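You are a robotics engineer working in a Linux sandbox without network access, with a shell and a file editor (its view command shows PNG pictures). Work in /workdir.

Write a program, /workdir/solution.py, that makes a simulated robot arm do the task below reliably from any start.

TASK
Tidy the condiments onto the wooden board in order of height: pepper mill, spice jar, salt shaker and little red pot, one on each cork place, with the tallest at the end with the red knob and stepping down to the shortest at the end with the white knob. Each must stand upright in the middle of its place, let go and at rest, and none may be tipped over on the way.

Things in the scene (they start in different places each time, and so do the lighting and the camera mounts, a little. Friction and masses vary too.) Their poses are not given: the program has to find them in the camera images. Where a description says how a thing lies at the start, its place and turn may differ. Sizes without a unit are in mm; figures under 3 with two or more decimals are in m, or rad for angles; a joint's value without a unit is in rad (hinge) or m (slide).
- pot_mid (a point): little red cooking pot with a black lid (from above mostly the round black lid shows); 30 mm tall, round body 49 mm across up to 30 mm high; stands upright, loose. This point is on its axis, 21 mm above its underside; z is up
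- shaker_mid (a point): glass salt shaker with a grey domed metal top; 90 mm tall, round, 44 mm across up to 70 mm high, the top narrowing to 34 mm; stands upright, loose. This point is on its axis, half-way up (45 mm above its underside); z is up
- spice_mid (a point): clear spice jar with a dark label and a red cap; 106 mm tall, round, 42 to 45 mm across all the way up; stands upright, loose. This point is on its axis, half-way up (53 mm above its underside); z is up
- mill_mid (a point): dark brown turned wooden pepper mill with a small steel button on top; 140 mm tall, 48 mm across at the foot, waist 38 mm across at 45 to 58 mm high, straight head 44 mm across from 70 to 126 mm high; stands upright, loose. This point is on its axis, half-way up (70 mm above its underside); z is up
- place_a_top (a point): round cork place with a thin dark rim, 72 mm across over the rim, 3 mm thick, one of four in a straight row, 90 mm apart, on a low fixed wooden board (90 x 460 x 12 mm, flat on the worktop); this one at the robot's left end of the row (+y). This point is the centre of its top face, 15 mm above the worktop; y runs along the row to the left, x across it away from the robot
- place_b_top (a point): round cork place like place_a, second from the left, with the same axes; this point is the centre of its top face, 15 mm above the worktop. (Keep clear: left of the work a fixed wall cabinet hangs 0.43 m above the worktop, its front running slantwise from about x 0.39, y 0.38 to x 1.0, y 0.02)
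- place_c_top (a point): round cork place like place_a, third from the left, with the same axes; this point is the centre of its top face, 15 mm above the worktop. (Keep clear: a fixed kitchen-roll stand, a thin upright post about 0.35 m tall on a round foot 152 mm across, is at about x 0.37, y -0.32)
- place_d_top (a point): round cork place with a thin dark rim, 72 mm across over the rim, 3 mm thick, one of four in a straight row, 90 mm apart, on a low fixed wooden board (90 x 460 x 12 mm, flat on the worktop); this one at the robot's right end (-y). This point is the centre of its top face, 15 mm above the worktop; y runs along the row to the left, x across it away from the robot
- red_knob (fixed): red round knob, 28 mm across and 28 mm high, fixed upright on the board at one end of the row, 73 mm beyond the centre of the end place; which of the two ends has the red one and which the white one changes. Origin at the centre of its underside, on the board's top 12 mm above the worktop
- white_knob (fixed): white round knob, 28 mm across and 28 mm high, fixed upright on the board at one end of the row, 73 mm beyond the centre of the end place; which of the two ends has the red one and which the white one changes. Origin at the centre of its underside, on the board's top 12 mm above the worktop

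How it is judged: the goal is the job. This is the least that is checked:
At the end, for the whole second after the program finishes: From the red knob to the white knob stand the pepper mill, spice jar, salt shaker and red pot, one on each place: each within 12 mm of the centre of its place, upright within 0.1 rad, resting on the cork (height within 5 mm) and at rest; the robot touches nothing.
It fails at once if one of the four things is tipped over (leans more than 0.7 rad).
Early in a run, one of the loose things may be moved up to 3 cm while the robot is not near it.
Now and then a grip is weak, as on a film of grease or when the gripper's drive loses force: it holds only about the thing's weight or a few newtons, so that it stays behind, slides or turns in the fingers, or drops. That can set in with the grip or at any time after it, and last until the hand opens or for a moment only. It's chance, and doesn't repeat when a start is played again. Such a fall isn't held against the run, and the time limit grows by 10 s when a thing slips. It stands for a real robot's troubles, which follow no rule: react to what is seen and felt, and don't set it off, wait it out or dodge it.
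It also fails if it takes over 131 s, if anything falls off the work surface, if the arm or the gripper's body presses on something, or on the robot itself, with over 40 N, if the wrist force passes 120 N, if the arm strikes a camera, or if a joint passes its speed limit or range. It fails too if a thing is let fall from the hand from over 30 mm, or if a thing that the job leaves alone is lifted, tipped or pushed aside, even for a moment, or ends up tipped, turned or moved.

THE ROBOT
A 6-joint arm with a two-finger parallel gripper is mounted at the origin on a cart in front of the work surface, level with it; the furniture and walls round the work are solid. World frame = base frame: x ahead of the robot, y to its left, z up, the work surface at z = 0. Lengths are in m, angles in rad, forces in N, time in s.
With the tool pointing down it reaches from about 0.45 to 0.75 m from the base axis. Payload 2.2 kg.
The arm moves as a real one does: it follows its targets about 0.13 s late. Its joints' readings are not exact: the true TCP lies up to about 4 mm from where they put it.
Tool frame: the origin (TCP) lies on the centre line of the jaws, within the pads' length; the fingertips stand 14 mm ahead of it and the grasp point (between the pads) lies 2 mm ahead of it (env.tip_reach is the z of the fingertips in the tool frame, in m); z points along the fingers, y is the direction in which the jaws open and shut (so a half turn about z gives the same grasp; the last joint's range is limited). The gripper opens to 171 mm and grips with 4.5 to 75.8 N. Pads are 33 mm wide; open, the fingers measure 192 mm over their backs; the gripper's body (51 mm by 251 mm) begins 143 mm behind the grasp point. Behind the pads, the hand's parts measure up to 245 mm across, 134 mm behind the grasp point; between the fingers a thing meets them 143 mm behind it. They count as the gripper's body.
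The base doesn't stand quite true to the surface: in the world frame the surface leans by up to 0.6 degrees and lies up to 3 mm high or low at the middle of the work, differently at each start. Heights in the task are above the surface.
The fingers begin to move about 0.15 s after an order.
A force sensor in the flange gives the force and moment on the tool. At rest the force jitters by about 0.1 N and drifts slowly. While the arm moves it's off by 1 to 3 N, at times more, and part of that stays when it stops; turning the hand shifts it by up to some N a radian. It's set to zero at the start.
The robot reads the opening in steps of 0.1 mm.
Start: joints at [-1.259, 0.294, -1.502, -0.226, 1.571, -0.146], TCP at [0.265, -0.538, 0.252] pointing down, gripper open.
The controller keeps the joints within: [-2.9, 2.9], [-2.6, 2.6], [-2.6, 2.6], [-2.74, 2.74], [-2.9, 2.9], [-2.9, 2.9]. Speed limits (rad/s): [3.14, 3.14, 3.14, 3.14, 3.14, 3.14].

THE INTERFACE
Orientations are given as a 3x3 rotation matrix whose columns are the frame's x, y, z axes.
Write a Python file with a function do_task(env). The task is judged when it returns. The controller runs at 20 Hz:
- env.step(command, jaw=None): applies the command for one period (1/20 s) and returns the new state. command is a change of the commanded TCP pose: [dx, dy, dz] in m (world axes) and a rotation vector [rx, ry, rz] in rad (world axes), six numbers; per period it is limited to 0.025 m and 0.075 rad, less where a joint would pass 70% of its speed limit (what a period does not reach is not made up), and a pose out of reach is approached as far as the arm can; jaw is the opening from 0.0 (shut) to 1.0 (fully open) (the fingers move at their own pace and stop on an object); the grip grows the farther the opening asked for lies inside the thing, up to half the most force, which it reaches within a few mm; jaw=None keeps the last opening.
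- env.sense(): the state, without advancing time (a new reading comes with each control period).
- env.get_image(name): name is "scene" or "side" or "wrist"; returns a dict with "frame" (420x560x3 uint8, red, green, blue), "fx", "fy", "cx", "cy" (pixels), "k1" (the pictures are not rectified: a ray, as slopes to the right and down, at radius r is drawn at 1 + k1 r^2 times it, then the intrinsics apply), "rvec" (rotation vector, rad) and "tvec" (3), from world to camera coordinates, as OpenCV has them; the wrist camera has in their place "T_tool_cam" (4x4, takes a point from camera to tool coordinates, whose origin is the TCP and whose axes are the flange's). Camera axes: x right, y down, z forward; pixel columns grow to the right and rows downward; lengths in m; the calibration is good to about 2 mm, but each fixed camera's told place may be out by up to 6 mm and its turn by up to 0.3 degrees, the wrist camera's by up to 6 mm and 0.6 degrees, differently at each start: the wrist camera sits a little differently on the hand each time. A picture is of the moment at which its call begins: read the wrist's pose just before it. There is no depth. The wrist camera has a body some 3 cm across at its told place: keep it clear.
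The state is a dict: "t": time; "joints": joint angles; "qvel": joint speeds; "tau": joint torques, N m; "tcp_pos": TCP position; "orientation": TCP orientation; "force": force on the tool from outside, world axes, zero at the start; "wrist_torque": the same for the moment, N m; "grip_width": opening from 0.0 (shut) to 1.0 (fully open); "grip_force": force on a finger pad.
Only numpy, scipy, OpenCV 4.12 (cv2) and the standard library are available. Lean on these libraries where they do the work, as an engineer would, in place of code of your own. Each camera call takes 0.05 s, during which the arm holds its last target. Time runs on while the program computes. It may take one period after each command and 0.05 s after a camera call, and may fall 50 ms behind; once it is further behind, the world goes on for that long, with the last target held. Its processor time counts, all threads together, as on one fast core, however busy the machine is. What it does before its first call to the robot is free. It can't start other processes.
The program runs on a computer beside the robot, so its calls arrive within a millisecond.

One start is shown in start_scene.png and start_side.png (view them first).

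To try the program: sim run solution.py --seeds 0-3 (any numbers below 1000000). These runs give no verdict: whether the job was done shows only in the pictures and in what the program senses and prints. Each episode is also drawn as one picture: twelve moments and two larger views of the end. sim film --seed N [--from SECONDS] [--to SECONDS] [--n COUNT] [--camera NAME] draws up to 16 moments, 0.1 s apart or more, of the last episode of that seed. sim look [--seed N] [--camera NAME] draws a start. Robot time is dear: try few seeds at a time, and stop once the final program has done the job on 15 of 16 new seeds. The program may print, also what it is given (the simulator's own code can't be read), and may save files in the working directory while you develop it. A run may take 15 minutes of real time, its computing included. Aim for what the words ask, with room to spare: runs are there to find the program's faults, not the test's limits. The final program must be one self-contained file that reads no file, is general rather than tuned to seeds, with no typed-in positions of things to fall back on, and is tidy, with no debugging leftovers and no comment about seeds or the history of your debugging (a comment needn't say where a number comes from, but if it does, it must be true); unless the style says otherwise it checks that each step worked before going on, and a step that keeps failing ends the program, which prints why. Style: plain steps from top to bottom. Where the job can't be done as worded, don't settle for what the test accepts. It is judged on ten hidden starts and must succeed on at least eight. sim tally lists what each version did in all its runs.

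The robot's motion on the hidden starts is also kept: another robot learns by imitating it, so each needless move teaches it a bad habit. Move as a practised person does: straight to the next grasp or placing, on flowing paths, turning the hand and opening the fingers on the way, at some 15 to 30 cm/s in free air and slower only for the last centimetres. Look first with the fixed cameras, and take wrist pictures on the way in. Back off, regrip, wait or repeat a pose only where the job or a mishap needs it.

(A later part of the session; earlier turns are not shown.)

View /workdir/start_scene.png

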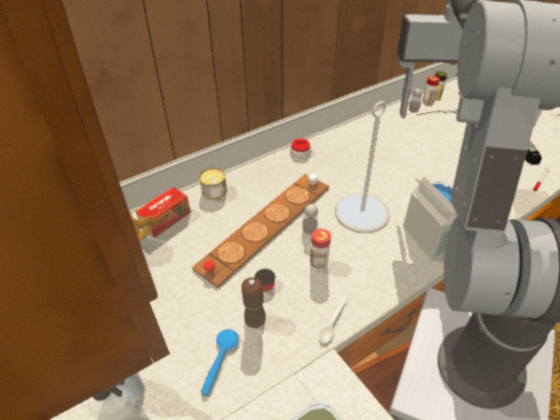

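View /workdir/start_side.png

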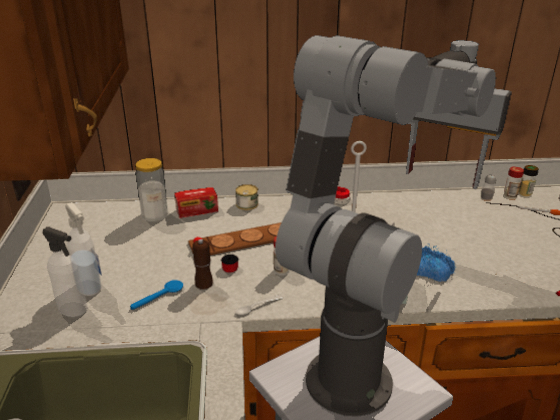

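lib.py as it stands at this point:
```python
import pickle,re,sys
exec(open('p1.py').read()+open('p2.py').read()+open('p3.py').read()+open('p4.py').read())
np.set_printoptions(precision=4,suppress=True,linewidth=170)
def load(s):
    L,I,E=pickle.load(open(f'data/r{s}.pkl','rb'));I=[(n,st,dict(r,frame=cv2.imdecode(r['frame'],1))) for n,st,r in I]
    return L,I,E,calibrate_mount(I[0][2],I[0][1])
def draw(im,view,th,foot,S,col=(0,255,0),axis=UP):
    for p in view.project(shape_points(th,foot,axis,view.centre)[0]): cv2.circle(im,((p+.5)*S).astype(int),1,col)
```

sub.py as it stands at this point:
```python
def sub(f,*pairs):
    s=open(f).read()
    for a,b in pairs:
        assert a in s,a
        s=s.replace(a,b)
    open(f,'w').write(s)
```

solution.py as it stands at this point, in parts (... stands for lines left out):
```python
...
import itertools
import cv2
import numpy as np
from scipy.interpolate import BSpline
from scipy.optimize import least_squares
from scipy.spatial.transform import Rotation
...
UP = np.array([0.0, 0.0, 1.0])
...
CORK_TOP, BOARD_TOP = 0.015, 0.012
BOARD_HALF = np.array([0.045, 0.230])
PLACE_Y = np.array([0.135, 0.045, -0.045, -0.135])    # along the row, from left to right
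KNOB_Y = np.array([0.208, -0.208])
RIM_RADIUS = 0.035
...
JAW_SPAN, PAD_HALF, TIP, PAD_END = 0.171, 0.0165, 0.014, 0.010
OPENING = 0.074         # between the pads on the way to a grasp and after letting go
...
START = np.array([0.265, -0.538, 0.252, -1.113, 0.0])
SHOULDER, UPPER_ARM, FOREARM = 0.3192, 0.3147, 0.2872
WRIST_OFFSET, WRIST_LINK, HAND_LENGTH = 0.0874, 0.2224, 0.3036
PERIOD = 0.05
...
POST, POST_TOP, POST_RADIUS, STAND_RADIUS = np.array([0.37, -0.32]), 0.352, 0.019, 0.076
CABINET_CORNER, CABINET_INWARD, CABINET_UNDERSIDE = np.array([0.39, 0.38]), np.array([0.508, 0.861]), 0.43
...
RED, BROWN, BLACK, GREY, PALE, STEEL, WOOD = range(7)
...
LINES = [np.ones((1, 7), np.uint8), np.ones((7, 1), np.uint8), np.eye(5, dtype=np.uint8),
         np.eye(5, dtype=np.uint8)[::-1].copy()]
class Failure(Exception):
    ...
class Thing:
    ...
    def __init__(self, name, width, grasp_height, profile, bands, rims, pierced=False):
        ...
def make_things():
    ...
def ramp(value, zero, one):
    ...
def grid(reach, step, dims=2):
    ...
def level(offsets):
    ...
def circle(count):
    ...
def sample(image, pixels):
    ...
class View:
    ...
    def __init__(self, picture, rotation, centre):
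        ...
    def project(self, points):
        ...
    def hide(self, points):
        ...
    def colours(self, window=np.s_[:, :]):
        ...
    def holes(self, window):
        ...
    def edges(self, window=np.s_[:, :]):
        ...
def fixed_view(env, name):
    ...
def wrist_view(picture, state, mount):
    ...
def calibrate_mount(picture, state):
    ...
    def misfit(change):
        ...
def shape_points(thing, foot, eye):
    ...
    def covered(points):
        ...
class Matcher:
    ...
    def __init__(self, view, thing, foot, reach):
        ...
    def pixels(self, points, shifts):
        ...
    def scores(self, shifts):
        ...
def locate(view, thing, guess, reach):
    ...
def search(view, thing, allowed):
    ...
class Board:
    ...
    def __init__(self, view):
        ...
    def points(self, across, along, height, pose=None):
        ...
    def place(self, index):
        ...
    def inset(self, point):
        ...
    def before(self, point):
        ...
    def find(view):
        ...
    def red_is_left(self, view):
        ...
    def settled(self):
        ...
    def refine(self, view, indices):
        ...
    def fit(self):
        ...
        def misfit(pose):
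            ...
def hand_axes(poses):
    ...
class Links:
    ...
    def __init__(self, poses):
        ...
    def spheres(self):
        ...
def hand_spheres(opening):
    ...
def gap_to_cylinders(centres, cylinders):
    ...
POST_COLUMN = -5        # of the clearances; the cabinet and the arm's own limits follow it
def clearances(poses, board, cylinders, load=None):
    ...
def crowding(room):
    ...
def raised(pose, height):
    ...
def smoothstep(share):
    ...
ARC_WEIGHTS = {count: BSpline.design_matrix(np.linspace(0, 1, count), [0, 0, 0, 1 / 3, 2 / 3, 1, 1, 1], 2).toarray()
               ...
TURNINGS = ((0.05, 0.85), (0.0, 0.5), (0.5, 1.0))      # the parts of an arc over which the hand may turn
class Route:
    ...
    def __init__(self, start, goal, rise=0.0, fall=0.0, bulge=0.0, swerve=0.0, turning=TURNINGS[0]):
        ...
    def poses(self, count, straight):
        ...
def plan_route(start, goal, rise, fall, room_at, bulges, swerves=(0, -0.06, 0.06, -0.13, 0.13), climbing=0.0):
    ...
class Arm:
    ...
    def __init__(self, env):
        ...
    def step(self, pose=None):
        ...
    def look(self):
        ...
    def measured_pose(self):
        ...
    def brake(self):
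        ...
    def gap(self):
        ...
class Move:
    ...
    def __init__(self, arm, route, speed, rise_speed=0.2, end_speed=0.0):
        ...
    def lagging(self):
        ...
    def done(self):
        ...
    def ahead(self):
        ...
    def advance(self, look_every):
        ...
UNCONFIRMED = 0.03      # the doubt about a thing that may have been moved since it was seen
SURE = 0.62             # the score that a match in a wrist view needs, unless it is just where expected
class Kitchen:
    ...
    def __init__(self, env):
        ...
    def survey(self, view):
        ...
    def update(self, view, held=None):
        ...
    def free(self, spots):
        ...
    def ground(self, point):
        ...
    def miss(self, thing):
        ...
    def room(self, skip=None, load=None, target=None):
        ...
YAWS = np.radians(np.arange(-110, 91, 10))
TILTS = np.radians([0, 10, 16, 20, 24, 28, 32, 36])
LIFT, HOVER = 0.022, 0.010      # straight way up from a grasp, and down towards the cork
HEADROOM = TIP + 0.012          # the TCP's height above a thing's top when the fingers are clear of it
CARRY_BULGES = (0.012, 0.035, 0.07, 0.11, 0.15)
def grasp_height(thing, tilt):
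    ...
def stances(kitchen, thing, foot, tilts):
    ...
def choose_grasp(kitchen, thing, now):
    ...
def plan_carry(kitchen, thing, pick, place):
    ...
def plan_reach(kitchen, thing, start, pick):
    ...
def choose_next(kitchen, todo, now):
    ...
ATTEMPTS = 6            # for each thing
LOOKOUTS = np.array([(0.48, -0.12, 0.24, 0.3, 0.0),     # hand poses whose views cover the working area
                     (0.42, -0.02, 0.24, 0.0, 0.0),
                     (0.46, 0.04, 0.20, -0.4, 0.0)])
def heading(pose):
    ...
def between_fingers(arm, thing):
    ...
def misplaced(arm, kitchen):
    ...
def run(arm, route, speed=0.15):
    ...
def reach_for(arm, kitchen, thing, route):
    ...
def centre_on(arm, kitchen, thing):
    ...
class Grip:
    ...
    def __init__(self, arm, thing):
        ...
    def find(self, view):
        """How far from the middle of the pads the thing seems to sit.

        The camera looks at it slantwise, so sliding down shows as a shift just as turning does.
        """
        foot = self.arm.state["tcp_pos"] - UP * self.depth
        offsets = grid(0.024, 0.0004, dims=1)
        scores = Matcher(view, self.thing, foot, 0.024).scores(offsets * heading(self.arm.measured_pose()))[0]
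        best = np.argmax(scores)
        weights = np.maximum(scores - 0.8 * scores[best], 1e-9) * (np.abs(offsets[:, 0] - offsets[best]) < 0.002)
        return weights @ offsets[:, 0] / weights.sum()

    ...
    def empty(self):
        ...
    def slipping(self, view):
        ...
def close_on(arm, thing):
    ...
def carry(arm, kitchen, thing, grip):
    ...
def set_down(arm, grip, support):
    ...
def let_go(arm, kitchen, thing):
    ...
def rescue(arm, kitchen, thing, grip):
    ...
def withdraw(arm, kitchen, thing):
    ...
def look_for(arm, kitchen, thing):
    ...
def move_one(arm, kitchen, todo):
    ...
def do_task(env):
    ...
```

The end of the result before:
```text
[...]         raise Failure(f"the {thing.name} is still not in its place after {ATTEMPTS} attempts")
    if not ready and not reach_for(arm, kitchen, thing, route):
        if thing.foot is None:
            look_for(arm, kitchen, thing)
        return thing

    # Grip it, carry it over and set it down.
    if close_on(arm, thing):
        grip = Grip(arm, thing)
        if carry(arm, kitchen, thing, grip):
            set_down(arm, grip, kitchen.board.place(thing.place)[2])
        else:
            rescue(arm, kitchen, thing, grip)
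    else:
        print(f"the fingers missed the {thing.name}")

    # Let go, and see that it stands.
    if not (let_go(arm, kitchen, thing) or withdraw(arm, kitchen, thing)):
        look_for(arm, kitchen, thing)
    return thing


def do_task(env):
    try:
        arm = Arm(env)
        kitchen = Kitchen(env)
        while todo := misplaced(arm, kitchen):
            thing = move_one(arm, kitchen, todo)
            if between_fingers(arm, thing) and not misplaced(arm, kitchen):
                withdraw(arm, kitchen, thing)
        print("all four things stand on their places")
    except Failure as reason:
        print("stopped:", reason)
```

```bash
cd /workdir && cat strip.py; cat p1.py; python3 strip.py 22 4.54 4.99 5.34 5.74 8.34 9.34 9.94 10.34
```

View /workdir/m.png

```text
from lib import *
L,I,E,m=load(sys.argv[1]);o=[]
for a,b in zip(sys.argv[2::2],sys.argv[3::2]):
  for n,st,p in I[2:]:
    if n=='wrist' and float(a)<=st['t']<=float(b):
        im=cv2.resize(p['frame'][110:340,170:410,::-1],None,fx=1.35,fy=1.35);cv2.putText(im,'%.2f'%st['t'],(2,15),0,.5,(0,255,255));o.append(im)
o=o[:36]
while len(o)%6:o.append(o[0]*0)
cv2.imwrite('m.png',np.vstack([np.hstack(o[i:i+6]) for i in range(0,len(o),6)]))
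"""Stand four condiments on the board's cork places, tallest at the red knob.

The scene camera finds the board and the things; wrist pictures taken on the way in
correct them.  Grasps and paths are chosen with a sphere model of the hand and wrist,
because the wrist hangs lower than the roll stand's top when the hand is at the board.
"""
import itertools

import cv2
import numpy as np
from scipy.interpolate import BSpline
from scipy.optimize import least_squares
from scipy.spatial.transform import Rotation

cv2.setNumThreads(1)

UP = np.array([0.0, 0.0, 1.0])

# The board
CORK_TOP, BOARD_TOP = 0.015, 0.012
BOARD_HALF = np.array([0.045, 0.230])
PLACE_Y = np.array([0.135, 0.045, -0.045, -0.135])    # along the row, from left to right
KNOB_Y = np.array([0.208, -0.208])
RIM_RADIUS = 0.035

# The hand
JAW_SPAN, PAD_HALF, TIP, PAD_END = 0.171, 0.0165, 0.014, 0.010
OPENING = 0.074         # between the pads on the way to a grasp and after letting go

# The arm.  A pose is (x, y, z, yaw, tilt): the TCP, the heading of the tool's x axis, and the
# lean of the hand towards that heading, about the jaws' level axis.
START = np.array([0.265, -0.538, 0.252, -1.113, 0.0])
SHOULDER, UPPER_ARM, FOREARM = 0.3192, 0.3147, 0.2872
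WRIST_OFFSET, WRIST_LINK, HAND_LENGTH = 0.0874, 0.2224, 0.3036
PERIOD = 0.05

# Fixed furniture to keep clear of
POST, POST_TOP, POST_RADIUS, STAND_RADIUS = np.array([0.37, -0.32]), 0.352, 0.019, 0.076
CABINET_CORNER, CABINET_INWARD, CABINET_UNDERSIDE = np.array([0.39, 0.38]), np.array([0.508, 0.861]), 0.43

# Planes of View.colours
RED, BROWN, BLACK, GREY, PALE, STEEL, WOOD = range(7)

# Strokes in four directions, to tell dark lines from dark dots
LINES = [np.ones((1, 7), np.uint8), np.ones((7, 1), np.uint8), np.eye(5, dtype=np.uint8),
         np.eye(5, dtype=np.uint8)[::-1].copy()]


class Failure(Exception):
    """A step has failed for good."""


class Thing:
    """A loose round thing: its shape and looks, and where it is believed to stand."""

    def __init__(self, name, width, grasp_height, profile, bands, rims, pierced=False):
        self.name, self.width, self.grasp_height = name, width / 1000, grasp_height / 1000
        heights, radii = np.array(profile).T / 1000
        self.height, self.radius = heights[-1], max(radii.max(), self.width / 2)
        steps = np.linspace(0, self.height, 13)
        self.ring_z = np.union1d(heights, steps[np.abs(steps[:, None] - heights).min(1) > 0.003])
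        self.ring_r = np.interp(self.ring_z, heights, radii)
        self.rims = np.isin(np.round(self.ring_z * 1000), rims)     # rings that show as edges
        self.bands = [(low / 1000, high / 1000, colour) for low, high, colour in bands]
        self.pierced = pierced      # its top has a cluster of holes
        self.foot = None            # centre of its underside
        self.place = None           # index of its place on the board
        self.doubt = 0.0            # how far it may be from where it is believed to stand
        self.attempts = 0


def make_things():
    """The four things from tallest to shortest, in mm: the width between the pads, the height of the grasp,
    the profile as (height, radius), the colour bands as (from, to, colour), and the heights of visible rims."""
    return [
        Thing("pepper mill", 44, 80,
              [(0, 23), (12, 24), (45, 19), (58, 19), (70, 22), (124, 22), (132, 15), (134, 6), (140, 6)],
              [(0, 55, BROWN), (68, 132, BROWN), (140, 140, STEEL)], [140]),
        Thing("spice jar", 44, 60, [(0, 21), (84, 21), (86, 22.5), (106, 22)],
              [(88, 106, RED)], [86, 106]),
        Thing("salt shaker", 42, 47,
              [(0, 17), (10, 20), (40, 20), (60, 16), (70, 17), (77, 17), (85, 12), (90, 4)],
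              [(5, 58, GREY), (80, 90, PALE)], [70], pierced=True),
        Thing("red pot", 49, 22, [(0, 21), (22, 23.5), (30, 23.5)],
              [(0, 16, RED), (30, 30, BLACK)], [30]),
    ]


# ---------------------------------------------------------------- pictures

def ramp(value, zero, one):
    """0 at and beyond zero, 1 at and beyond one, straight in between."""
    return np.clip((value - zero) / (one - zero), 0, 1)


def grid(reach, step, dims=2):
    """Offsets on a square grid round zero."""
    count = int(round(reach / step))
    axis = np.arange(-count, count + 1) * step
    return np.stack(np.meshgrid(*[axis] * dims), -1).reshape(-1, dims)


def level(offsets):
    """Level 3-D vectors from 2-D ones."""
    return np.column_stack([offsets, np.zeros(len(offsets))])


def circle(count):
    angles = np.arange(count) * 2 * np.pi / count
    return np.stack([np.cos(angles), np.sin(angles), 0 * angles], 1)


def sample(image, pixels):
    """Interpolated values at a 2-D array of pixels; zero outside the picture."""
    return cv2.remap(image, np.ascontiguousarray(pixels, np.float32), None, cv2.INTER_LINEAR)


class View:
    """A picture, its camera's pose, and the edge and colour maps that shapes are matched to."""

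    def __init__(self, picture, rotation, centre):
        self.rotation, self.centre = rotation, centre       # camera axes and place in the world
        self.focal = np.array([picture["fx"], picture["fy"]])
        self.middle = np.array([picture["cx"], picture["cy"]])
        self.k1 = picture["k1"]
        frame = cv2.GaussianBlur(picture["frame"].astype(np.float32), (5, 5), 0.9)
        coarse = frame[::8, ::8].reshape(-1, 3)
        brightness = coarse.mean(1) + 1
        plain = np.ptp(coarse, axis=1) < 0.3 * brightness
        worktop = np.percentile(brightness[plain], 80)
        greys = plain & (brightness > 0.2 * worktop) & (brightness < 0.85 * worktop)    # never overexposed
        tint = np.median(coarse[greys] / brightness[greys, None], axis=0)
        haze = 0.6 * np.percentile(frame[::4, ::4].mean(2), 0.3)
        red, green, blue = (np.maximum(plane - black, 0) / span for plane, black, span
                            in zip(cv2.split(frame), np.float32(haze * tint), np.float32((worktop - haze) * tint)))
        self.value = (red + green + blue) / 3
        self.light = np.log(self.value + 0.1)
        self.redness = (red - green) / (red + green + 0.1)
        self.yellowness = (green - blue) / (red + green + 0.1)
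        self.open = np.ones_like(red)                       # 0 where masked out
        self.tcp = None                                     # for a wrist view

    def project(self, points):
        local = (points - self.centre) @ self.rotation
        slopes = local[..., :2] / np.maximum(local[..., 2:], 0.01)
        spread = np.minimum(slopes[..., :1] ** 2 + slopes[..., 1:] ** 2, 2.0)
        return slopes * (1 + self.k1 * spread) * self.focal + self.middle

    def hide(self, points):
        """Mask out the convex body round the points."""
        hull = cv2.convexHull(np.round(self.project(points)).astype(np.int32))
        cv2.fillConvexPoly(self.open, hull, 0)
        cv2.polylines(self.open, [hull], True, 0, 3)

    def colours(self, window=np.s_[:, :]):
        """How well each pixel fits each colour class, from 0 to 1."""
        value, red, yellow = self.value[window], self.redness[window], self.yellowness[window]
        neutral = ramp(np.maximum(np.abs(red), np.abs(yellow)), 0.14, 0.08)
        return [ramp(red - yellow, 0.16, 0.28),
                ramp(value, 0.65, 0.45) * ramp(red, 0.02, 0.08) * ramp(red - 2 * yellow, 0.36, 0.22),
                ramp(value, 0.45, 0.28) * ramp(red, 0.24, 0.13),
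                ramp(value, 0.85, 0.65) * ramp(value, 0.12, 0.22) * neutral,
                ramp(value, 0.2, 0.35) * neutral,
                ramp(value, 0.1, 0.2) * neutral,
                ramp(yellow, 0.06, 0.12) * ramp(red, 0.02, 0.06)]

    def holes(self, window):
        """Small dark dots on grey, a little smeared."""
        dots = cv2.morphologyEx(self.light[window], cv2.MORPH_BLACKHAT, np.ones((5, 5), np.uint8))
        lines = np.max([cv2.morphologyEx(dots, cv2.MORPH_OPEN, line) for line in LINES], axis=0)
        dots = ramp(dots - lines, 0.04, 0.15) * ramp(np.abs(self.yellowness[window]), 0.12, 0.06)
        return cv2.GaussianBlur(dots * self.open[window], (0, 0), 1.0)

    def edges(self, window=np.s_[:, :]):
        """Edge strength, levelling off at 1, times the cosine and sine of twice its direction."""
        cos2 = sin2 = power = 0
        for plane in (self.light[window], 1.5 * self.redness[window]):
            du, dv = (cv2.Sobel(plane, cv2.CV_32F, *order, scale=1 / 8) for order in ((1, 0), (0, 1)))
            cos2, sin2, power = cos2 + du * du - dv * dv, sin2 + 2 * du * dv, power + du * du + dv * dv
        size = np.sqrt(power) + 1e-6
        scale = 1 / (size * (size + 0.03))
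        return cos2 * scale, sin2 * scale


def fixed_view(env, name):
    picture = env.get_image(name)
    rotation = cv2.Rodrigues(np.asarray(picture["rvec"], float))[0].T
    return View(picture, rotation, -rotation @ picture["tvec"])


def wrist_view(picture, state, mount):
    """The view of a wrist picture, with the fingers and the gripper's body masked out."""
    hand, tcp = state["orientation"], state["tcp_pos"]
    view = View(picture, hand @ mount[:3, :3], tcp + hand @ mount[:3, 3])
    view.tcp = tcp
    gap = state["grip_width"] * JAW_SPAN / 2
    boxes = [((-0.06, 0.0255), (-0.13, 0.13), (-0.16, -0.141))]
    for side in (-1, 1):
        boxes.append(((-PAD_HALF, PAD_HALF), (side * gap, side * (gap + 0.012)), (-0.14, PAD_END + 0.002)))
        boxes.append(((-0.02, 0.02), (side * gap, side * (gap + 0.05)), (-0.14, -0.132)))
    for box in boxes:
        view.hide(tcp + np.array(list(itertools.product(*box))) @ hand.T)
    return view


def calibrate_mount(picture, state):
    """Shift and roll the wrist camera's told pose until the pads are drawn where they show."""
    told = np.asarray(picture["T_tool_cam"], float)
    view = View(picture, told[:3, :3], told[:3, 3])
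    gap = state["grip_width"] * JAW_SPAN / 2
    points, outward = [], []
    for side in (-1, 1):
        for share in np.linspace(0, 1, 12):
            points += [(0.024 * share - 0.012, side * gap, PAD_END), (-PAD_HALF, side * gap, 0.005 - 0.04 * share)]
            outward += [(0, 0, 1), (-1, 0, 0)]
    points, outward = np.array(points), np.array(outward)
    pixels = view.project(points)
    along = view.project(points + 0.001 * np.cross(outward, (0, 1, 0))) - pixels
    normals = along[:, ::-1] * (1, -1) / np.linalg.norm(along, axis=1, keepdims=True)
    normals *= np.sign(((view.project(points + 0.001 * outward) - pixels) * normals).sum(1, keepdims=True))
    steps = np.arange(-14, 14, 0.25)
    profiles = sample(view.light, pixels[:, None] + steps[:, None] * normals[:, None])
    edges = pixels + normals * (steps[np.argmax(profiles[:, 6:] - profiles[:, :-6], 1)] + 0.75)[:, None]

    def misfit(change):
        view.centre = told[:3, 3] + change[:3]
        view.rotation = cv2.Rodrigues(UP * change[3])[0] @ told[:3, :3]
        return np.append(((view.project(points) - edges) * normals).sum(1), change / (0.01, 0.01, 0.01, 0.01))

    misfit(least_squares(misfit, np.zeros(4), loss="soft_l1", f_scale=0.5, x_scale=0.01).x)
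    mount = np.eye(4)
    mount[:3, :3], mount[:3, 3] = view.rotation, view.centre
    return mount


# ---------------------------------------------------------------- finding the things

def shape_points(thing, foot, eye):
    """Outline points with their tangents, and coloured surface points, that show from the eye."""
    spokes = circle(28)
    rings = thing.ring_r[:, None, None] * spokes + thing.ring_z[:, None, None] * UP
    eye = eye - foot

    def covered(points):
        """For each point and ring: does the point's line of sight go through the ring, and before it?"""
        share = (thing.ring_z - points[..., 2:]) / (eye[2] - points[..., 2:] + 1e-9)
        x, y = (points[..., i:i + 1] + share * (eye[i] - points[..., i:i + 1]) for i in (0, 1))
        through = x * x + y * y < (thing.ring_r - 0.0003) ** 2
        return through.any(-1), (through & (share > 0)).any(-1)

    inside, hidden = covered(rings)
    outline = ~inside | (thing.rims[:, None] & ~hidden)
    tangents = np.broadcast_to(spokes[:, [1, 0, 2]] * (-1, 1, 0), rings.shape)[outline]
    patches = []
    for low, high, colour in thing.bands:
        heights = np.linspace(low, high, 5)
        radii = np.interp(heights, thing.ring_z, thing.ring_r)
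        if high == thing.height:
            radii[-1] *= 0.8
        points = (radii[:, None, None] * spokes[::2] + heights[:, None, None] * UP).reshape(-1, 3)
        sight = eye - points
        facing = (sight * points)[:, :2].sum(1) > 0.25 * np.linalg.norm(sight, axis=1) * np.hypot(*points.T[:2])
        on_top = points[:, 2] > thing.height - 0.011
        points = points[~covered(points)[1] & (facing | on_top)] * (0.85, 0.85, 1)
        if len(points):
            patches.append((foot + points, colour))
    return foot + rings[outline], tangents, patches


class Matcher:
    """Scores small shifts of a thing against one picture."""

    def __init__(self, view, thing, foot, reach):
        self.view = view
        self.outline, tangents, self.patches = shape_points(thing, foot, view.centre)
        pixels = view.project(self.outline)
        du, dv = (view.project(self.outline + 0.001 * tangents) - pixels).T
        self.cos2, self.sin2 = np.stack([dv * dv - du * du, -2 * du * dv]) / (du * du + dv * dv + 1e-9)
        depth = max(((self.outline - view.centre) @ view.rotation[:, 2]).min(), 0.05)
        margin = 1.3 * reach * view.focal[0] / depth + 4
        size = np.array(view.open.shape[::-1])
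        self.corner = np.clip(pixels.min(0) - margin, 0, size - 4).astype(int)
        end = np.clip(pixels.max(0) + margin, self.corner + 4, size).astype(int)
        window = np.s_[self.corner[1]:end[1], self.corner[0]:end[0]]
        shown = view.open[window]
        self.edges = cv2.merge([plane * shown for plane in view.edges(window)] + [shown])
        self.colours = [plane * shown + 0.4 * (1 - shown) for plane in view.colours(window)]
        self.holes = view.holes(window) if thing.pierced else None
        self.hole_ring = foot + UP * (thing.height - 0.001) + 0.006 * circle(18)

    def pixels(self, points, shifts):
        base = self.view.project(points)
        slopes = (self.view.project(points + 0.001 * np.eye(3)[:, None]) - base) * 1000
        moves = shifts.astype(np.float32) @ slopes.reshape(3, -1).astype(np.float32)
        return moves.reshape(len(shifts), -1, 2) + (base - self.corner).astype(np.float32)

    def scores(self, shifts):
        """The match of each shift (about 0 for none, towards 1 for a perfect one) and the share in sight."""
        found = sample(self.edges, self.pixels(self.outline, shifts))
        shown = found[..., 2].mean(1)
        edge = (found[..., 0] @ self.cos2 + found[..., 1] @ self.sin2) / len(self.cos2)
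        bands = [sample(self.colours[kind], self.pixels(points, shifts)).mean(1) for points, kind in self.patches]
        colour = (np.mean(bands, axis=0) + np.min(bands, axis=0)) / 2
        scores = edge / np.maximum(shown, 0.75) * (0.25 + 0.75 * colour) + 0.15 * colour
        if self.holes is not None:
            ring = sample(self.holes, self.pixels(self.hole_ring, shifts))
            scores += np.cbrt(ring.reshape(-1, 3, 6).mean(2).prod(1))     # dots on all sides of the ring
        return scores, shown


def locate(view, thing, guess, reach):
    """The best match within reach of the guess: the thing's foot, the score and the share in sight."""
    matcher = Matcher(view, thing, guess, reach)
    shifts = level(grid(reach, 0.003 if reach > 0.02 else 0.002))
    foot = guess + shifts[np.argmax(matcher.scores(shifts)[0])]
    matcher = Matcher(view, thing, foot, 0.003)
    shifts = level(grid(0.003, 0.0005))
    scores, shown = matcher.scores(shifts)
    best = np.argmax(scores)
    return foot + shifts[best], scores[best], shown[best]


def search(view, thing, allowed):
    """The best match anywhere on the worktop where the function allowed lets the thing stand."""
    shifts = level(grid(0.048, 0.004))
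    peaks = []
    for x, y in itertools.product(np.arange(0.39, 0.70, 0.1), np.arange(-0.33, 0.20, 0.1)):
        tile = np.array([x, y, 0.0])
        spots = shifts[allowed(tile + shifts)]
        if len(spots):
            scores = Matcher(view, thing, tile, 0.048).scores(spots)[0]
            peaks.append((scores.max(), tile + spots[np.argmax(scores)]))
    peaks.sort(key=lambda peak: -peak[0])
    return max((locate(view, thing, foot, 0.006) for _, foot in peaks[:3]), key=lambda match: match[1])


# ---------------------------------------------------------------- finding the board

class Board:
    """The board's pose: x, y, the worktop's height there, and the heading across the row."""

    def __init__(self, view):
        self.sightings = []
        self.corrections = np.zeros((4, 3))
        self.pose = self.find(view)
        self.prior = self.pose.copy()       # as the scene camera has it

    def points(self, across, along, height, pose=None):
        x, y, z, heading = self.pose if pose is None else pose
        cos, sin = np.cos(heading), np.sin(heading)
        return np.stack(np.broadcast_arrays(x + cos * across - sin * along, y + sin * across + cos * along,
                                            z + height), -1)

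    def place(self, index):
        return self.points(0.0, PLACE_Y[index], CORK_TOP) + self.corrections[index]

    def inset(self, point):
        """How far inside the board's edge the point lies; negative outside."""
        cos, sin = np.cos(self.pose[3]), np.sin(self.pose[3])
        x, y = point[..., 0] - self.pose[0], point[..., 1] - self.pose[1]
        return np.minimum(BOARD_HALF[0] - np.abs(cos * x + sin * y), BOARD_HALF[1] - np.abs(cos * y - sin * x))

    def before(self, point):
        """Whether the point lies on the robot's side of the row."""
        return (point[..., :2] - self.pose[:2]) @ (np.cos(self.pose[3]), np.sin(self.pose[3])) < 0

    @staticmethod
    def find(view):
        """The pose at which the board's rectangle best fits the wood-coloured area, seen from above."""
        cell = 0.002
        x, y = np.meshgrid(np.arange(0.35, 0.80, cell), np.arange(-0.60, 0.15, cell))
        wood = sample(view.colours()[WOOD], view.project(np.stack([x, y, 0 * x + BOARD_TOP], -1)))
        best = (0, None)
        size = np.round(BOARD_HALF * 2 / cell).astype(int)
        for heading in np.arange(-0.9, 0.3, 0.02):
            turn = cv2.getRotationMatrix2D((wood.shape[1] / 2, wood.shape[0] / 2), np.degrees(heading), 1)
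            turned = cv2.warpAffine(wood, turn, wood.shape[::-1])
            inner, outer = (cv2.boxFilter(turned, -1, tuple((size | 1) + border), normalize=False,
                                          borderType=cv2.BORDER_CONSTANT) for border in (0, 12))
            _, score, _, spot = cv2.minMaxLoc((2 * inner - outer) / size.prod())
            if score > best[0]:
                centre = cv2.invertAffineTransform(turn) @ (*spot, 1) * cell + (x[0, 0], y[0, 0])
                best = (score, np.array([*centre, 0.0, heading]))
        if best[0] < 0.5:
            raise Failure("the board is not to be seen")
        return best[1]

    def red_is_left(self, view):
        """Which end has the red knob; either knob will do if the other is hidden."""
        patch, colours = grid(0.008, 0.002), view.colours()
        knobs = self.points(patch[:, 0], KNOB_Y[:, None] + patch[:, 1], BOARD_TOP + 0.018)
        left, right = sample((colours[RED] - colours[STEEL]) * view.open, view.project(knobs)).mean(1)
        if abs(left - right) < 0.2:
            raise Failure("the red knob can't be told from the white one")
        return left > right

    @property
    def settled(self):
        return len(self.sightings) >= 20

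    def refine(self, view, indices):
        """Look for the dark rims of these places in a wrist view.

        The first sightings fix the board's pose.  Later ones correct each place on its own, as the
        error of the joints' readings changes from pose to pose.
        """
        spokes = circle(32)
        shifts = level(grid(0.009, 0.001) if len(self.sightings) > 3 else grid(0.021, 0.0015))
        settled, count = self.settled, len(self.sightings)
        for index in indices:
            centre = self.place(index)
            if sample(view.open, view.project(centre + RIM_RADIUS * spokes[None])).mean() < 0.8:
                continue
            moves = (view.project(centre + shifts) - view.project(centre))[:, None]
            inner, rim, outer = (sample(view.light, view.project(centre + (RIM_RADIUS + offset) * spokes) + moves)
                                 for offset in (-0.0035, 0, 0.0035))
            scores = np.clip((inner + outer) / 2 - rim, -0.15, 0.15).mean(1)
            if scores.max() > 0.07:
                weights = np.maximum(scores - 0.8 * scores.max(), 0)
                shift = weights @ shifts / weights.sum()
                self.sightings.append((index, centre + shift, centre + shift - view.centre))
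                if settled:
                    self.corrections[index] += 0.5 * shift
        if not settled and len(self.sightings) > count:
            self.fit()

    def fit(self):
        """Fit the pose to the lines of sight to the places."""
        indices, seen, rays = map(np.array, zip(*self.sightings))

        def misfit(pose):
            miss = self.points(0.0, PLACE_Y[indices], CORK_TOP, pose) - seen
            miss = miss[:, :2] - rays[:, :2] * miss[:, 2:] / rays[:, 2:]
            return np.append(miss / 0.001, (pose - self.prior) / (0.01, 0.01, 0.003, 0.02))

        self.pose = least_squares(misfit, self.pose, loss="soft_l1", x_scale=0.01, max_nfev=8).x
```

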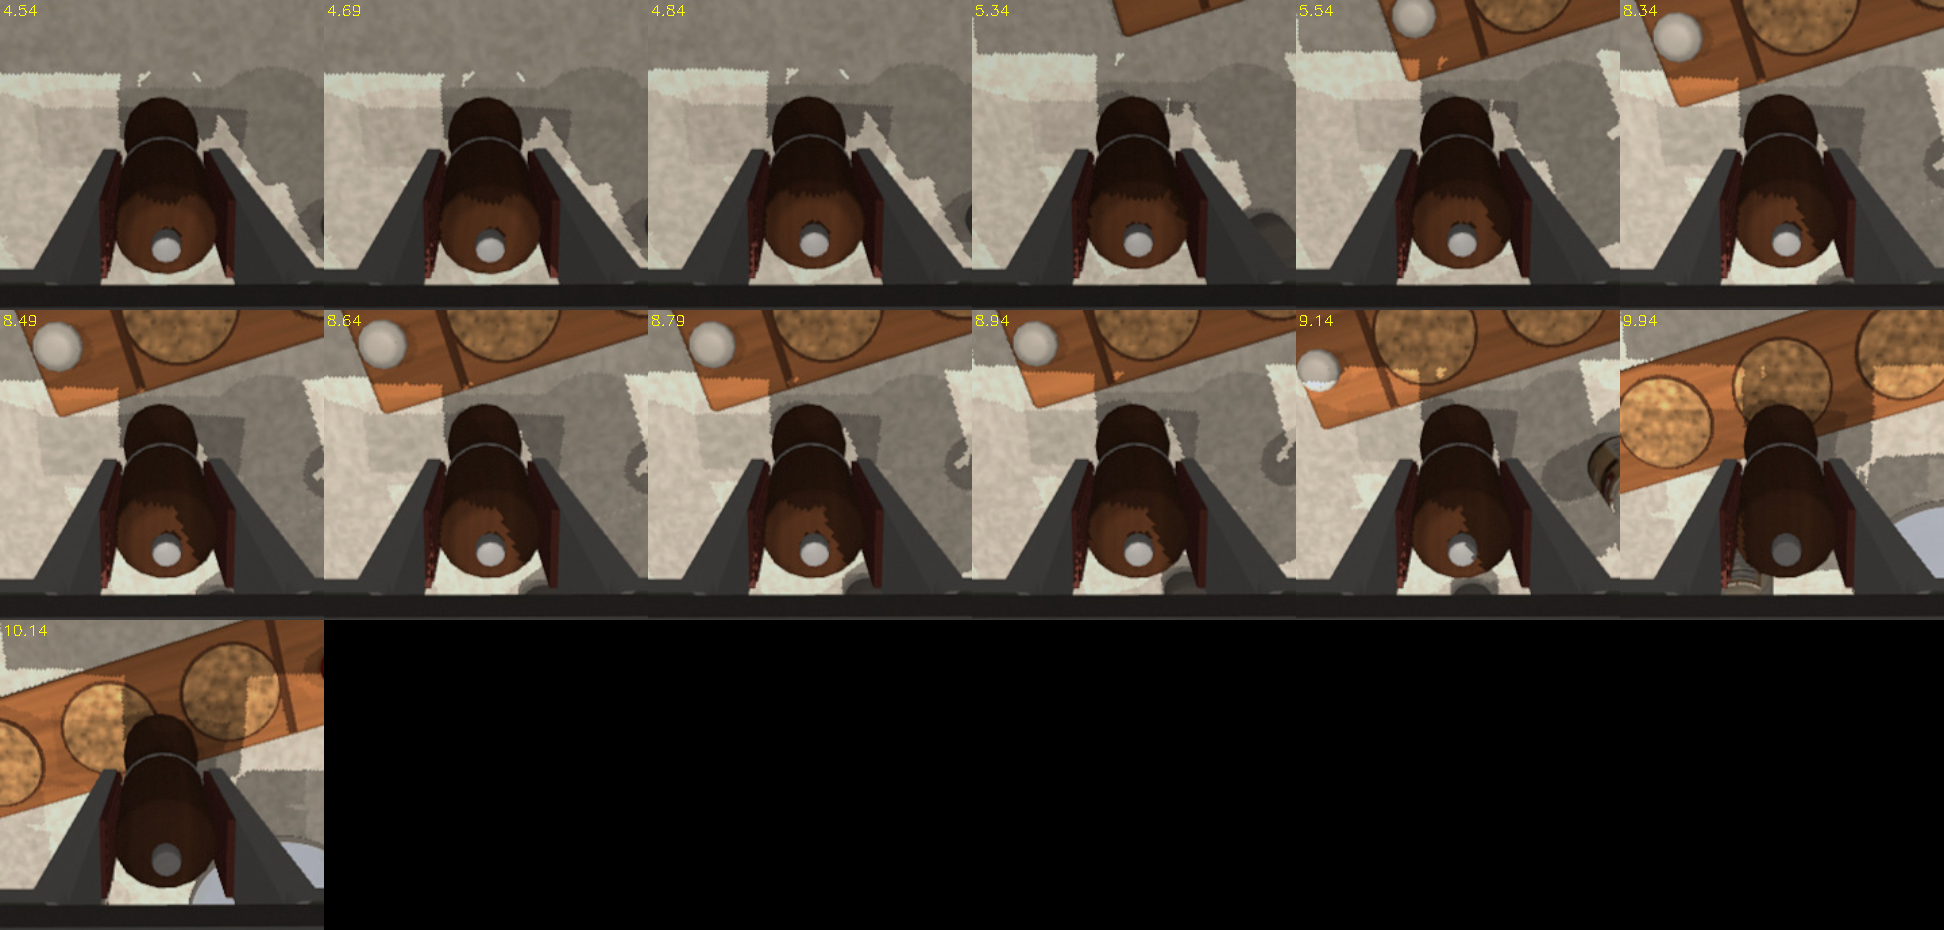

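```bash
cd /workdir && ls -t data/r*.pkl | head -40; cat p2.py | sed -n '/^class Arm/,/^class Move/p'
cat > slipb.py <<'E'
from lib import *
import pickle
out=[]
for s in sys.argv[1:]:
    L,I,E,m=load(s);T={t.name:t for t in make_things()}
    W=[(st,p) for n,st,p in I[1:] if n=='wrist'];ts=np.array([st['t'] for st,p in W])
    cur=None;fake=False
    for e in E:
        w=e.split()
        if w[1]=='close_on':cur=[];fake=False
        elif w[1]=='FAKE':fake=True
        elif w[1]=='find' and cur is not None and not fake:
            st,p=W[np.argmin(abs(ts-float(w[0])))];cur.append((st,p,float(w[-1])))
        elif w[1]=='let_go' and cur:
            th=T[' '.join(w[2:4])];depth=cur[0][0]['tcp_pos'][2]-cur[0][2];P=[]
            for st,p,z in cur:
                v=wrist_view(p,st,m);o=grid(.024,.0004,dims=1);h=st['orientation'][:,0]*[1,1,0];h/=np.linalg.norm(h)
                P.append(Matcher(v,th,st['tcp_pos']-UP*depth,.024).scores(o*h)[0])
            out.append((s,th.name,[c[0]['t'] for c in cur],[c[0]['grip_force'] for c in cur],np.array(P)));cur=None
pickle.dump(out,open('data/slipb.pk','wb'));print(len(out))
E
python3 slipb.py 22 42 103 106 100 101 102 104 105 107 3 20 28 14 23 37
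```

```text
data/r22.pkl
data/r42.pkl
data/r103.pkl
data/r106.pkl
data/r105.pkl
data/r107.pkl
data/r104.pkl
data/r100.pkl
data/r101.pkl
data/r102.pkl
data/r23.pkl
data/r14.pkl
data/r37.pkl
data/r28.pkl
data/r3.pkl
data/r20.pkl
data/r7.pkl
data/r6.pkl
data/r4.pkl
data/r1.pkl
data/r0.pkl
data/r2.pkl
data/r5.pkl
class Arm:
    """Sends poses to the robot and keeps its latest state."""

    def __init__(self, env):
        self.env, self.pose, self.state = env, START.copy(), env.sense()
        self.opening = OPENING
        self.mount = calibrate_mount(env.get_image("wrist"), self.state)

    def step(self, pose=None):
        change = np.zeros(5) if pose is None else pose - self.pose
        change /= max(1, np.linalg.norm(change[:3]) / 0.024, np.linalg.norm(change[3:]) / 0.073)
        turn = Rotation.from_matrix(hand_axes(self.pose + change) @ hand_axes(self.pose).T).as_rotvec()
        self.state = self.env.step(np.append(change[:3], turn), self.opening / JAW_SPAN)
        self.pose = self.pose + change

    def look(self):
        self.state = self.env.sense()
        return wrist_view(self.env.get_image("wrist"), self.state, self.mount)

    def measured_pose(self):
        _, (jaw_x, jaw_y, _), finger = self.state["orientation"].T
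        yaw = self.pose[3] + (np.arctan2(jaw_x, -jaw_y) - self.pose[3] + np.pi) % (2 * np.pi) - np.pi
        tilt = np.arctan2(-finger[0] * np.cos(yaw) - finger[1] * np.sin(yaw), -finger[2])
        return np.array([*self.state["tcp_pos"], yaw, tilt])

    def brake(self):
        """Stop where the hand is now, rather than where it was last told to go."""
        here = self.measured_pose()
        while np.abs(here - self.pose).max() > 1e-6:
            self.step(here)

    @property
    def gap(self):
        return self.state["grip_width"] * JAW_SPAN


class Move:
77
```

```bash
cd /workdir && cat > slipc.py <<'E'
import pickle,numpy as np,cv2
np.set_printoptions(precision=1,suppress=True,linewidth=220)
D=pickle.load(open('data/slipb.pk','rb'));o=np.arange(-60,61)*.4
def cen(s,f=.8,r=2):
    b=s.argmax();w=np.maximum(s-f*s[b],1e-9)*(abs(o-o[b])<r);return w@o/w.sum()
def xc(a,b):
    a=np.maximum(a-.5*a.max(),0);b=np.maximum(b-.5*b.max(),0)
    c=np.correlate(b,a,'same');k=np.clip(c.argmax(),1,119)
    return o[k]+.4*.5*(c[k-1]-c[k+1])/(c[k-1]-2*c[k]+c[k+1])
for s,n,t,F,P in D:
    r=[np.array([cen(p) for p in P]),np.array([cen(p,.6,5) for p in P]),np.array([xc(P[0],p) for p in P])]
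    print(s,n,'%.1f'%t[0],'Fmin %.0f'%min(F),np.array([abs(x-x[0]).max() for x in r]))
    if abs(r[0]-r[0][0]).max()>1.2:
        for x in r:print('     ',x-x[0])
im=np.full((900,1200,3),255,np.uint8)
for k in range(3):
    for p in D[k][4]:cv2.polylines(im,[np.int32(np.c_[o*24+600,300*k+290-p*240])],False,(0,0,0))
cv2.imwrite('m.png',im)
E
python3 slipc.py
```

View /workdir/m.png

```text
22 pepper mill 4.5 Fmin 21 [2.6 2.2 2.2]
      [0.  0.  1.4 1.7 1.7 1.6 1.7 2.6]
      [ 0.  -0.   1.7  1.8  1.7  1.7  1.7  2.2]
      [ 0.  -0.   2.   1.8  1.8  1.8  1.8  2.2]
22 pepper mill 8.3 Fmin 38 [1.9 0.9 0.8]
      [ 0.   0.  -0.  -0.2 -0.   0.1  1.3  1.6  1.8  0.1  1.8  1.9]
      [ 0.  -0.   0.   0.  -0.1  0.1  0.4  0.5  0.6  0.5  0.7  0.9]
      [ 0.  -0.   0.  -0.  -0.1  0.   0.3  0.4  0.6  0.5  0.6  0.8]
22 pepper mill 12.4 Fmin 38 [0.4 0.4 0.3]
22 spice jar 17.0 Fmin 38 [0.4 0.5 0.4]
22 salt shaker 22.7 Fmin 37 [0.7 0.6 0.6]
22 red pot 28.9 Fmin 38 [0.1 0.2 0.2]
42 salt shaker 4.3 Fmin 37 [0.6 0.6 0.5]
42 spice jar 10.1 Fmin 38 [0.2 0.7 0.2]
42 red pot 16.0 Fmin 38 [0.2 0.3 0.2]
42 pepper mill 23.8 Fmin 38 [0.3 0.3 0.3]
103 red pot 4.6 Fmin 38 [0.4 0.5 0.3]
103 salt shaker 12.3 Fmin 37 [0.4 0.5 0.5]
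103 spice jar 18.9 Fmin 38 [0.2 0.4 0.2]
103 pepper mill 23.9 Fmin 38 [0.2 0.3 0.3]
106 pepper mill 4.5 Fmin 38 [0.2 0.2 0.2]
106 spice jar 12.1 Fmin 38 [0.2 0.6 0.2]
106 salt shaker 18.6 Fmin 37 [0.7 0.3 0.3]
106 red pot 23.8 Fmin 38 [0.2 0.3 0.3]
100 pepper mill 3.5 Fmin 38 [0.2 0.3 0.3]
100 spice jar 9.4 Fmin 38 [0.2 0.3 0.3]
100 salt shaker 15.9 Fmin 37 [0.4 0.6 0.5]
100 red pot 21.4 Fmin 38 [0.1 0.2 0.2]
101 red pot 4.2 Fmin 38 [0.2 0.2 0.2]
101 salt shaker 10.3 Fmin 37 [0.7 0.6 0.5]
101 spice jar 16.7 Fmin 28 [0.3 0.8 0.4]
101 spice jar 19.8 Fmin 38 [0.1 0.5 0.1]
101 pepper mill 24.5 Fmin 12 [0.1 0.1 0.1]
101 pepper mill 26.2 Fmin 38 [0.1 0.1 0.1]
102 red pot 3.8 Fmin 38 [0.1 0.2 0.2]
102 salt shaker 10.1 Fmin 37 [0.5 0.3 0.2]
102 spice jar 16.8 Fmin 38 [0.2 0.6 0.4]
102 pepper mill 23.3 Fmin 38 [0.2 0.2 0.2]
104 pepper mill 3.8 Fmin 38 [0.3 0.3 0.4]
104 spice jar 9.9 Fmin 38 [0.3 0.9 0.2]
104 salt shaker 16.3 Fmin 37 [0.3 0.3 0.3]
104 red pot 21.5 Fmin 38 [0.2 0.2 0.2]
105 red pot 4.5 Fmin 38 [0.2 0.2 0.2]
105 salt shaker 11.5 Fmin 37 [0.4 0.4 0.4]
105 spice jar 17.6 Fmin 38 [0.3 0.3 0.1]
105 pepper mill 22.7 Fmin 38 [0.1 0.1 0.1]
107 red pot 4.6 Fmin 38 [0.2 0.3 0.3]
107 salt shaker 11.9 Fmin 37 [0.7 0.7 0.7]
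107 spice jar 17.5 Fmin 38 [0.1 0.3 0.1]
107 pepper mill 23.0 Fmin 38 [0.3 0.2 0.2]
3 salt shaker 4.5 Fmin 37 [0.5 0.4 0.3]
3 salt shaker 8.3 Fmin 37 [0.5 0.4 0.5]
3 spice jar 12.8 Fmin 38 [0.1 0.4 0.2]
3 pepper mill 18.4 Fmin 38 [0.3 0.4 0.3]
3 red pot 24.2 Fmin 38 [0.1 0.1 0.1]
3 red pot 28.9 Fmin 38 [0.4 0.4 0.3]
20 pepper mill 4.4 Fmin 38 [0.1 0.2 0.2]
20 pepper mill 9.2 Fmin 38 [0.3 0.3 0.3]
20 spice jar 15.6 Fmin 38 [0.2 0.4 0.1]
20 spice jar 18.9 Fmin 38 [0.1 0.2 0.1]
20 salt shaker 23.3 Fmin 37 [0.6 0.5 0.5]
20 red pot 28.2 Fmin 38 [0.3 0.2 0.3]
28 pepper mill 3.9 Fmin 38 [0.2 0.1 0.1]
28 pepper mill 9.5 Fmin 38 [0.3 0.2 0.2]
28 spice jar 16.2 Fmin 38 [0.1 0.2 0.2]
28 spice jar 20.4 Fmin 38 [0.3 0.4 0.5]
28 salt shaker 26.2 Fmin 37 [0.7 0.6 0.7]
28 red pot 31.8 Fmin 38 [0.3 0.4 0.4]
14 salt shaker 4.0 Fmin 37 [2.  0.5 0.5]
      [ 0.  -0.3 -0.2 -0.1 -0.3 -2.  -0.8]
      [ 0.  -0.3  0.2 -0.5 -0.2 -0.5 -0.5]
      [ 0.  -0.2 -0.  -0.5 -0.2 -0.5 -0.5]
14 salt shaker 8.8 Fmin 37 [0.2 0.3 0.2]
14 spice jar 13.4 Fmin 38 [0.2 0.1 0.2]
14 spice jar 16.0 Fmin 38 [0.1 0.2 0.2]
14 pepper mill 20.4 Fmin 38 [0.2 0.2 0.2]
14 red pot 25.2 Fmin 38 [0.2 0.2 0.2]
23 pepper mill 4.0 Fmin 38 [0. 0. 0.]
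23 pepper mill 5.1 Fmin 38 [0.3 0.3 0.3]
23 salt shaker 11.7 Fmin 37 [0.6 0.2 0.3]
23 spice jar 17.3 Fmin 38 [0.  0.1 0. ]
23 spice jar 18.9 Fmin 38 [0.2 0.4 0.2]
23 spice jar 21.8 Fmin 38 [0.3 0.4 0.3]
23 salt shaker 27.1 Fmin 37 [0.4 0.3 0.3]
23 red pot 31.6 Fmin 38 [0.2 0.4 0.4]
37 spice jar 4.0 Fmin 38 [0.1 0.6 0.3]
```

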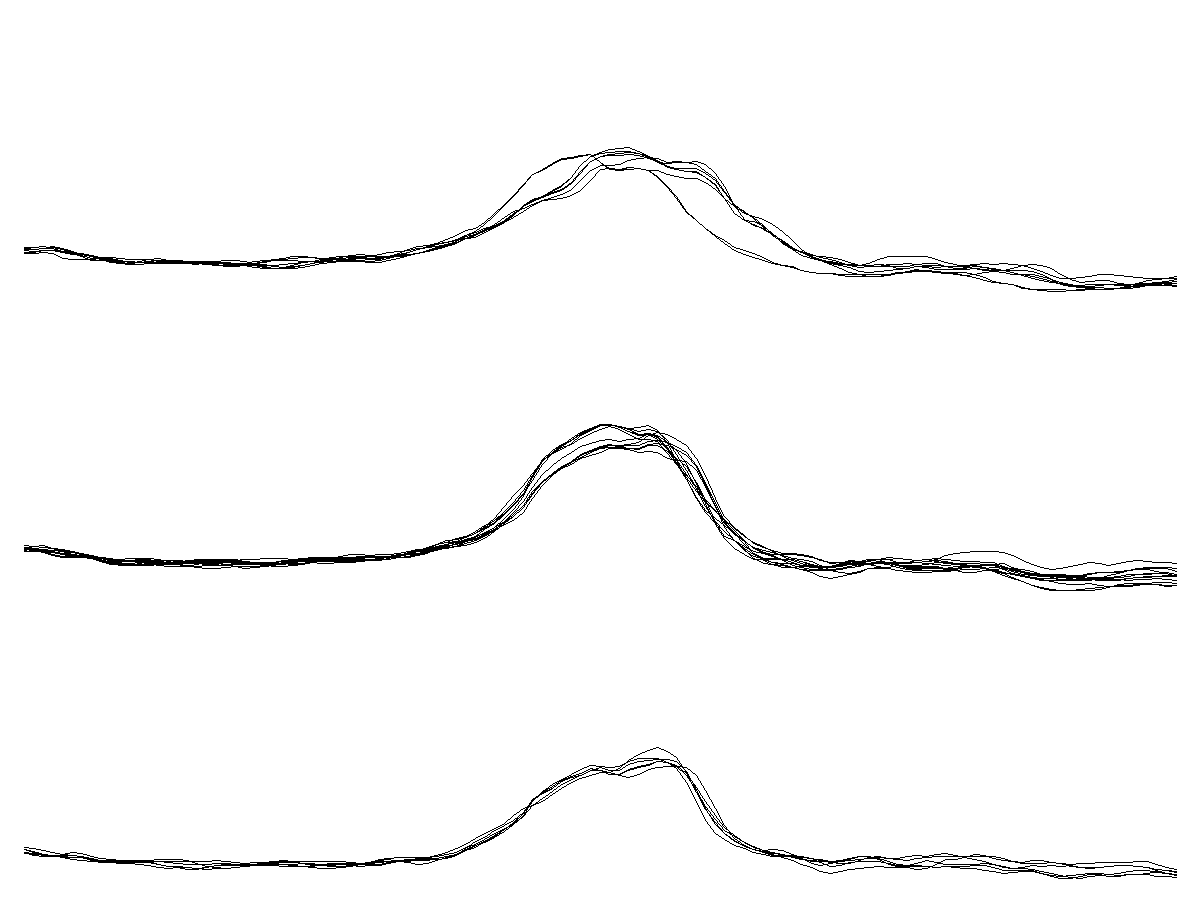

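```bash
cd /workdir && python3 -c "
from sub import sub
sub('p4.py',('scores - 0.8 * scores[best], 1e-9) * (np.abs(offsets[:, 0] - offsets[best]) < 0.002)','scores - 0.6 * scores[best], 1e-9) * (np.abs(offsets[:, 0] - offsets[best]) < 0.005)'))" && cat p1.py p2.py p3.py p4.py > solution.py && md5sum solution.py && sim run solution.py --seeds 200-203
```

```text
5d19c570447e465db5c14a4b959c4de9  solution.py
seed 200: ran (26.42 s, 0.42 s of it while the program computed)
  peaks (forces smoothed over 0.04 s; joint_speed as a share of its limit): {'wrist_N': 15.84, 'joint_speed': 0.38}
  printed:
    all four things stand on their places
seed 201: ran (26.62 s, 0.28 s of it while the program computed)
  peaks (forces smoothed over 0.04 s; joint_speed as a share of its limit): {'wrist_N': 13.1, 'joint_speed': 0.42}
  printed:
    all four things stand on their places
seed 202: ran (28.17 s, 0.28 s of it while the program computed)
  peaks (forces smoothed over 0.04 s; joint_speed as a share of its limit): {'wrist_N': 14.63, 'joint_speed': 0.45}
  printed:
    all four things stand on their places
seed 203: ran (28.67 s, 0.28 s of it while the program computed)
  peaks (forces smoothed over 0.04 s; joint_speed as a share of its limit): {'wrist_N': 12.83, 'joint_speed': 0.45}
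  printed:
    the red pot slipped
    all four things stand on their places
seed 200 drawn, picture: /workdir/pics/film_83_200.png
seed 201 drawn, picture: /workdir/pics/film_83_201.png
seed 202 drawn, picture: /workdir/pics/film_83_202.png
seed 203 drawn, picture: /workdir/pics/film_83_203.png
4 run
```

View /workdir/pics/film_83_203.png

```bash
cd /workdir && sim run solution.py --seeds 204-207
```

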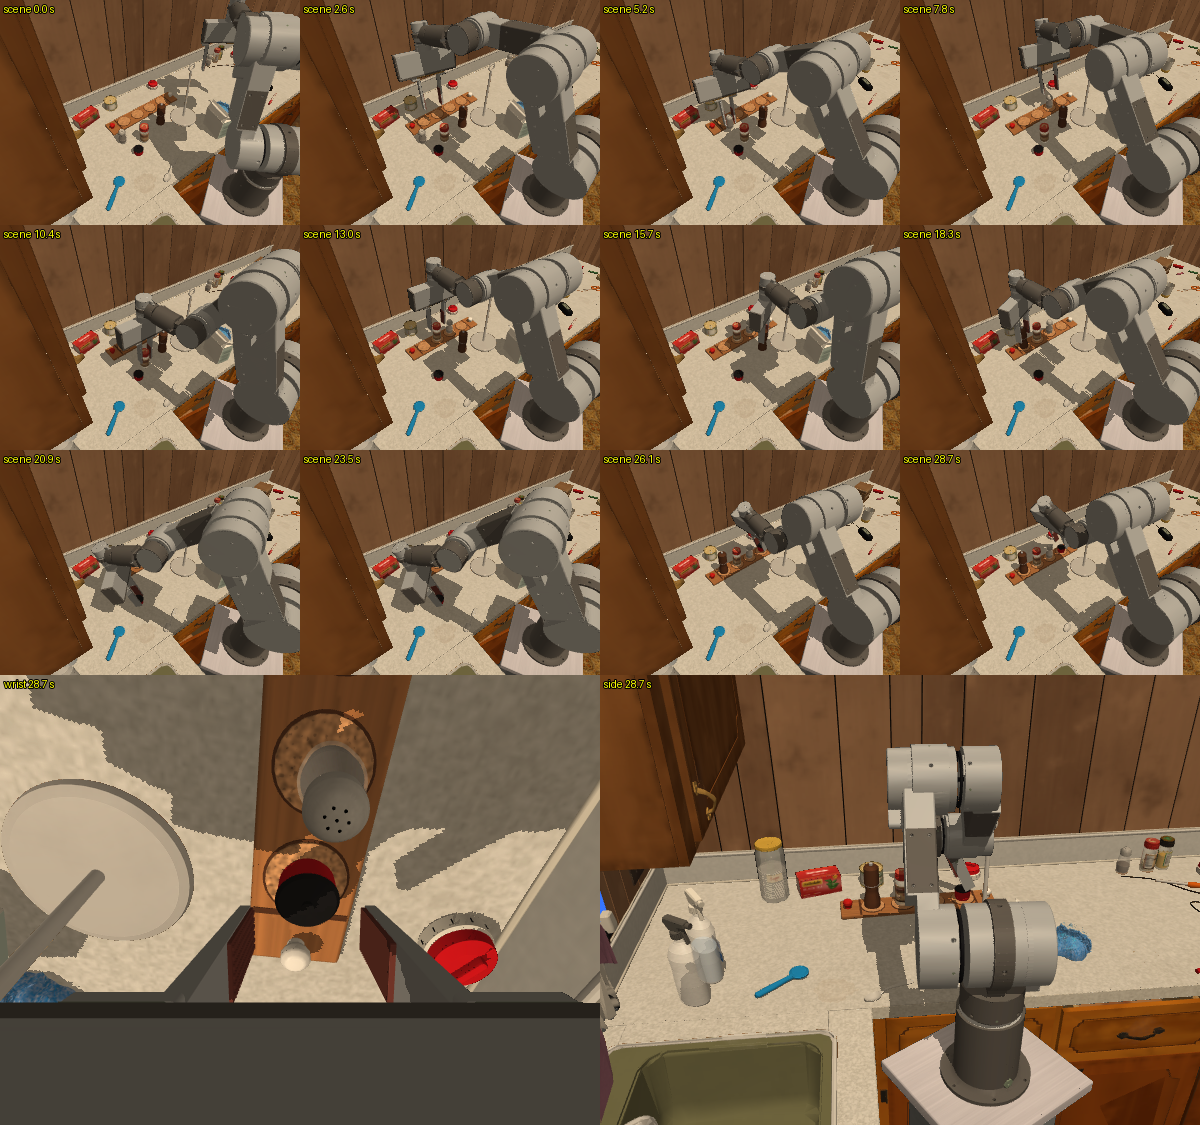

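```text
seed 204: ran (25.27 s, 0.28 s of it while the program computed)
  peaks (forces smoothed over 0.04 s; joint_speed as a share of its limit): {'wrist_N': 14.11, 'joint_speed': 0.37}
  printed:
    all four things stand on their places
seed 205: ran (26.52 s, 0.22 s of it while the program computed)
  peaks (forces smoothed over 0.04 s; joint_speed as a share of its limit): {'wrist_N': 12.12, 'joint_speed': 0.43}
  printed:
    all four things stand on their places
seed 206: ran (25.71 s, 0.11 s of it while the program computed)
  peaks (forces smoothed over 0.04 s; joint_speed as a share of its limit): {'wrist_N': 12.9, 'joint_speed': 0.37}
  printed:
    all four things stand on their places
seed 207: ran (27.6 s, 0.25 s of it while the program computed)
  peaks (forces smoothed over 0.04 s; joint_speed as a share of its limit): {'wrist_N': 10.5, 'joint_speed': 0.36}
  printed:
    all four things stand on their places
seed 204 drawn, picture: /workdir/pics/film_87_204.png
seed 205 drawn, picture: /workdir/pics/film_87_205.png
seed 206 drawn, picture: /workdir/pics/film_87_206.png
seed 207 drawn, picture: /workdir/pics/film_87_207.png
4 run
```

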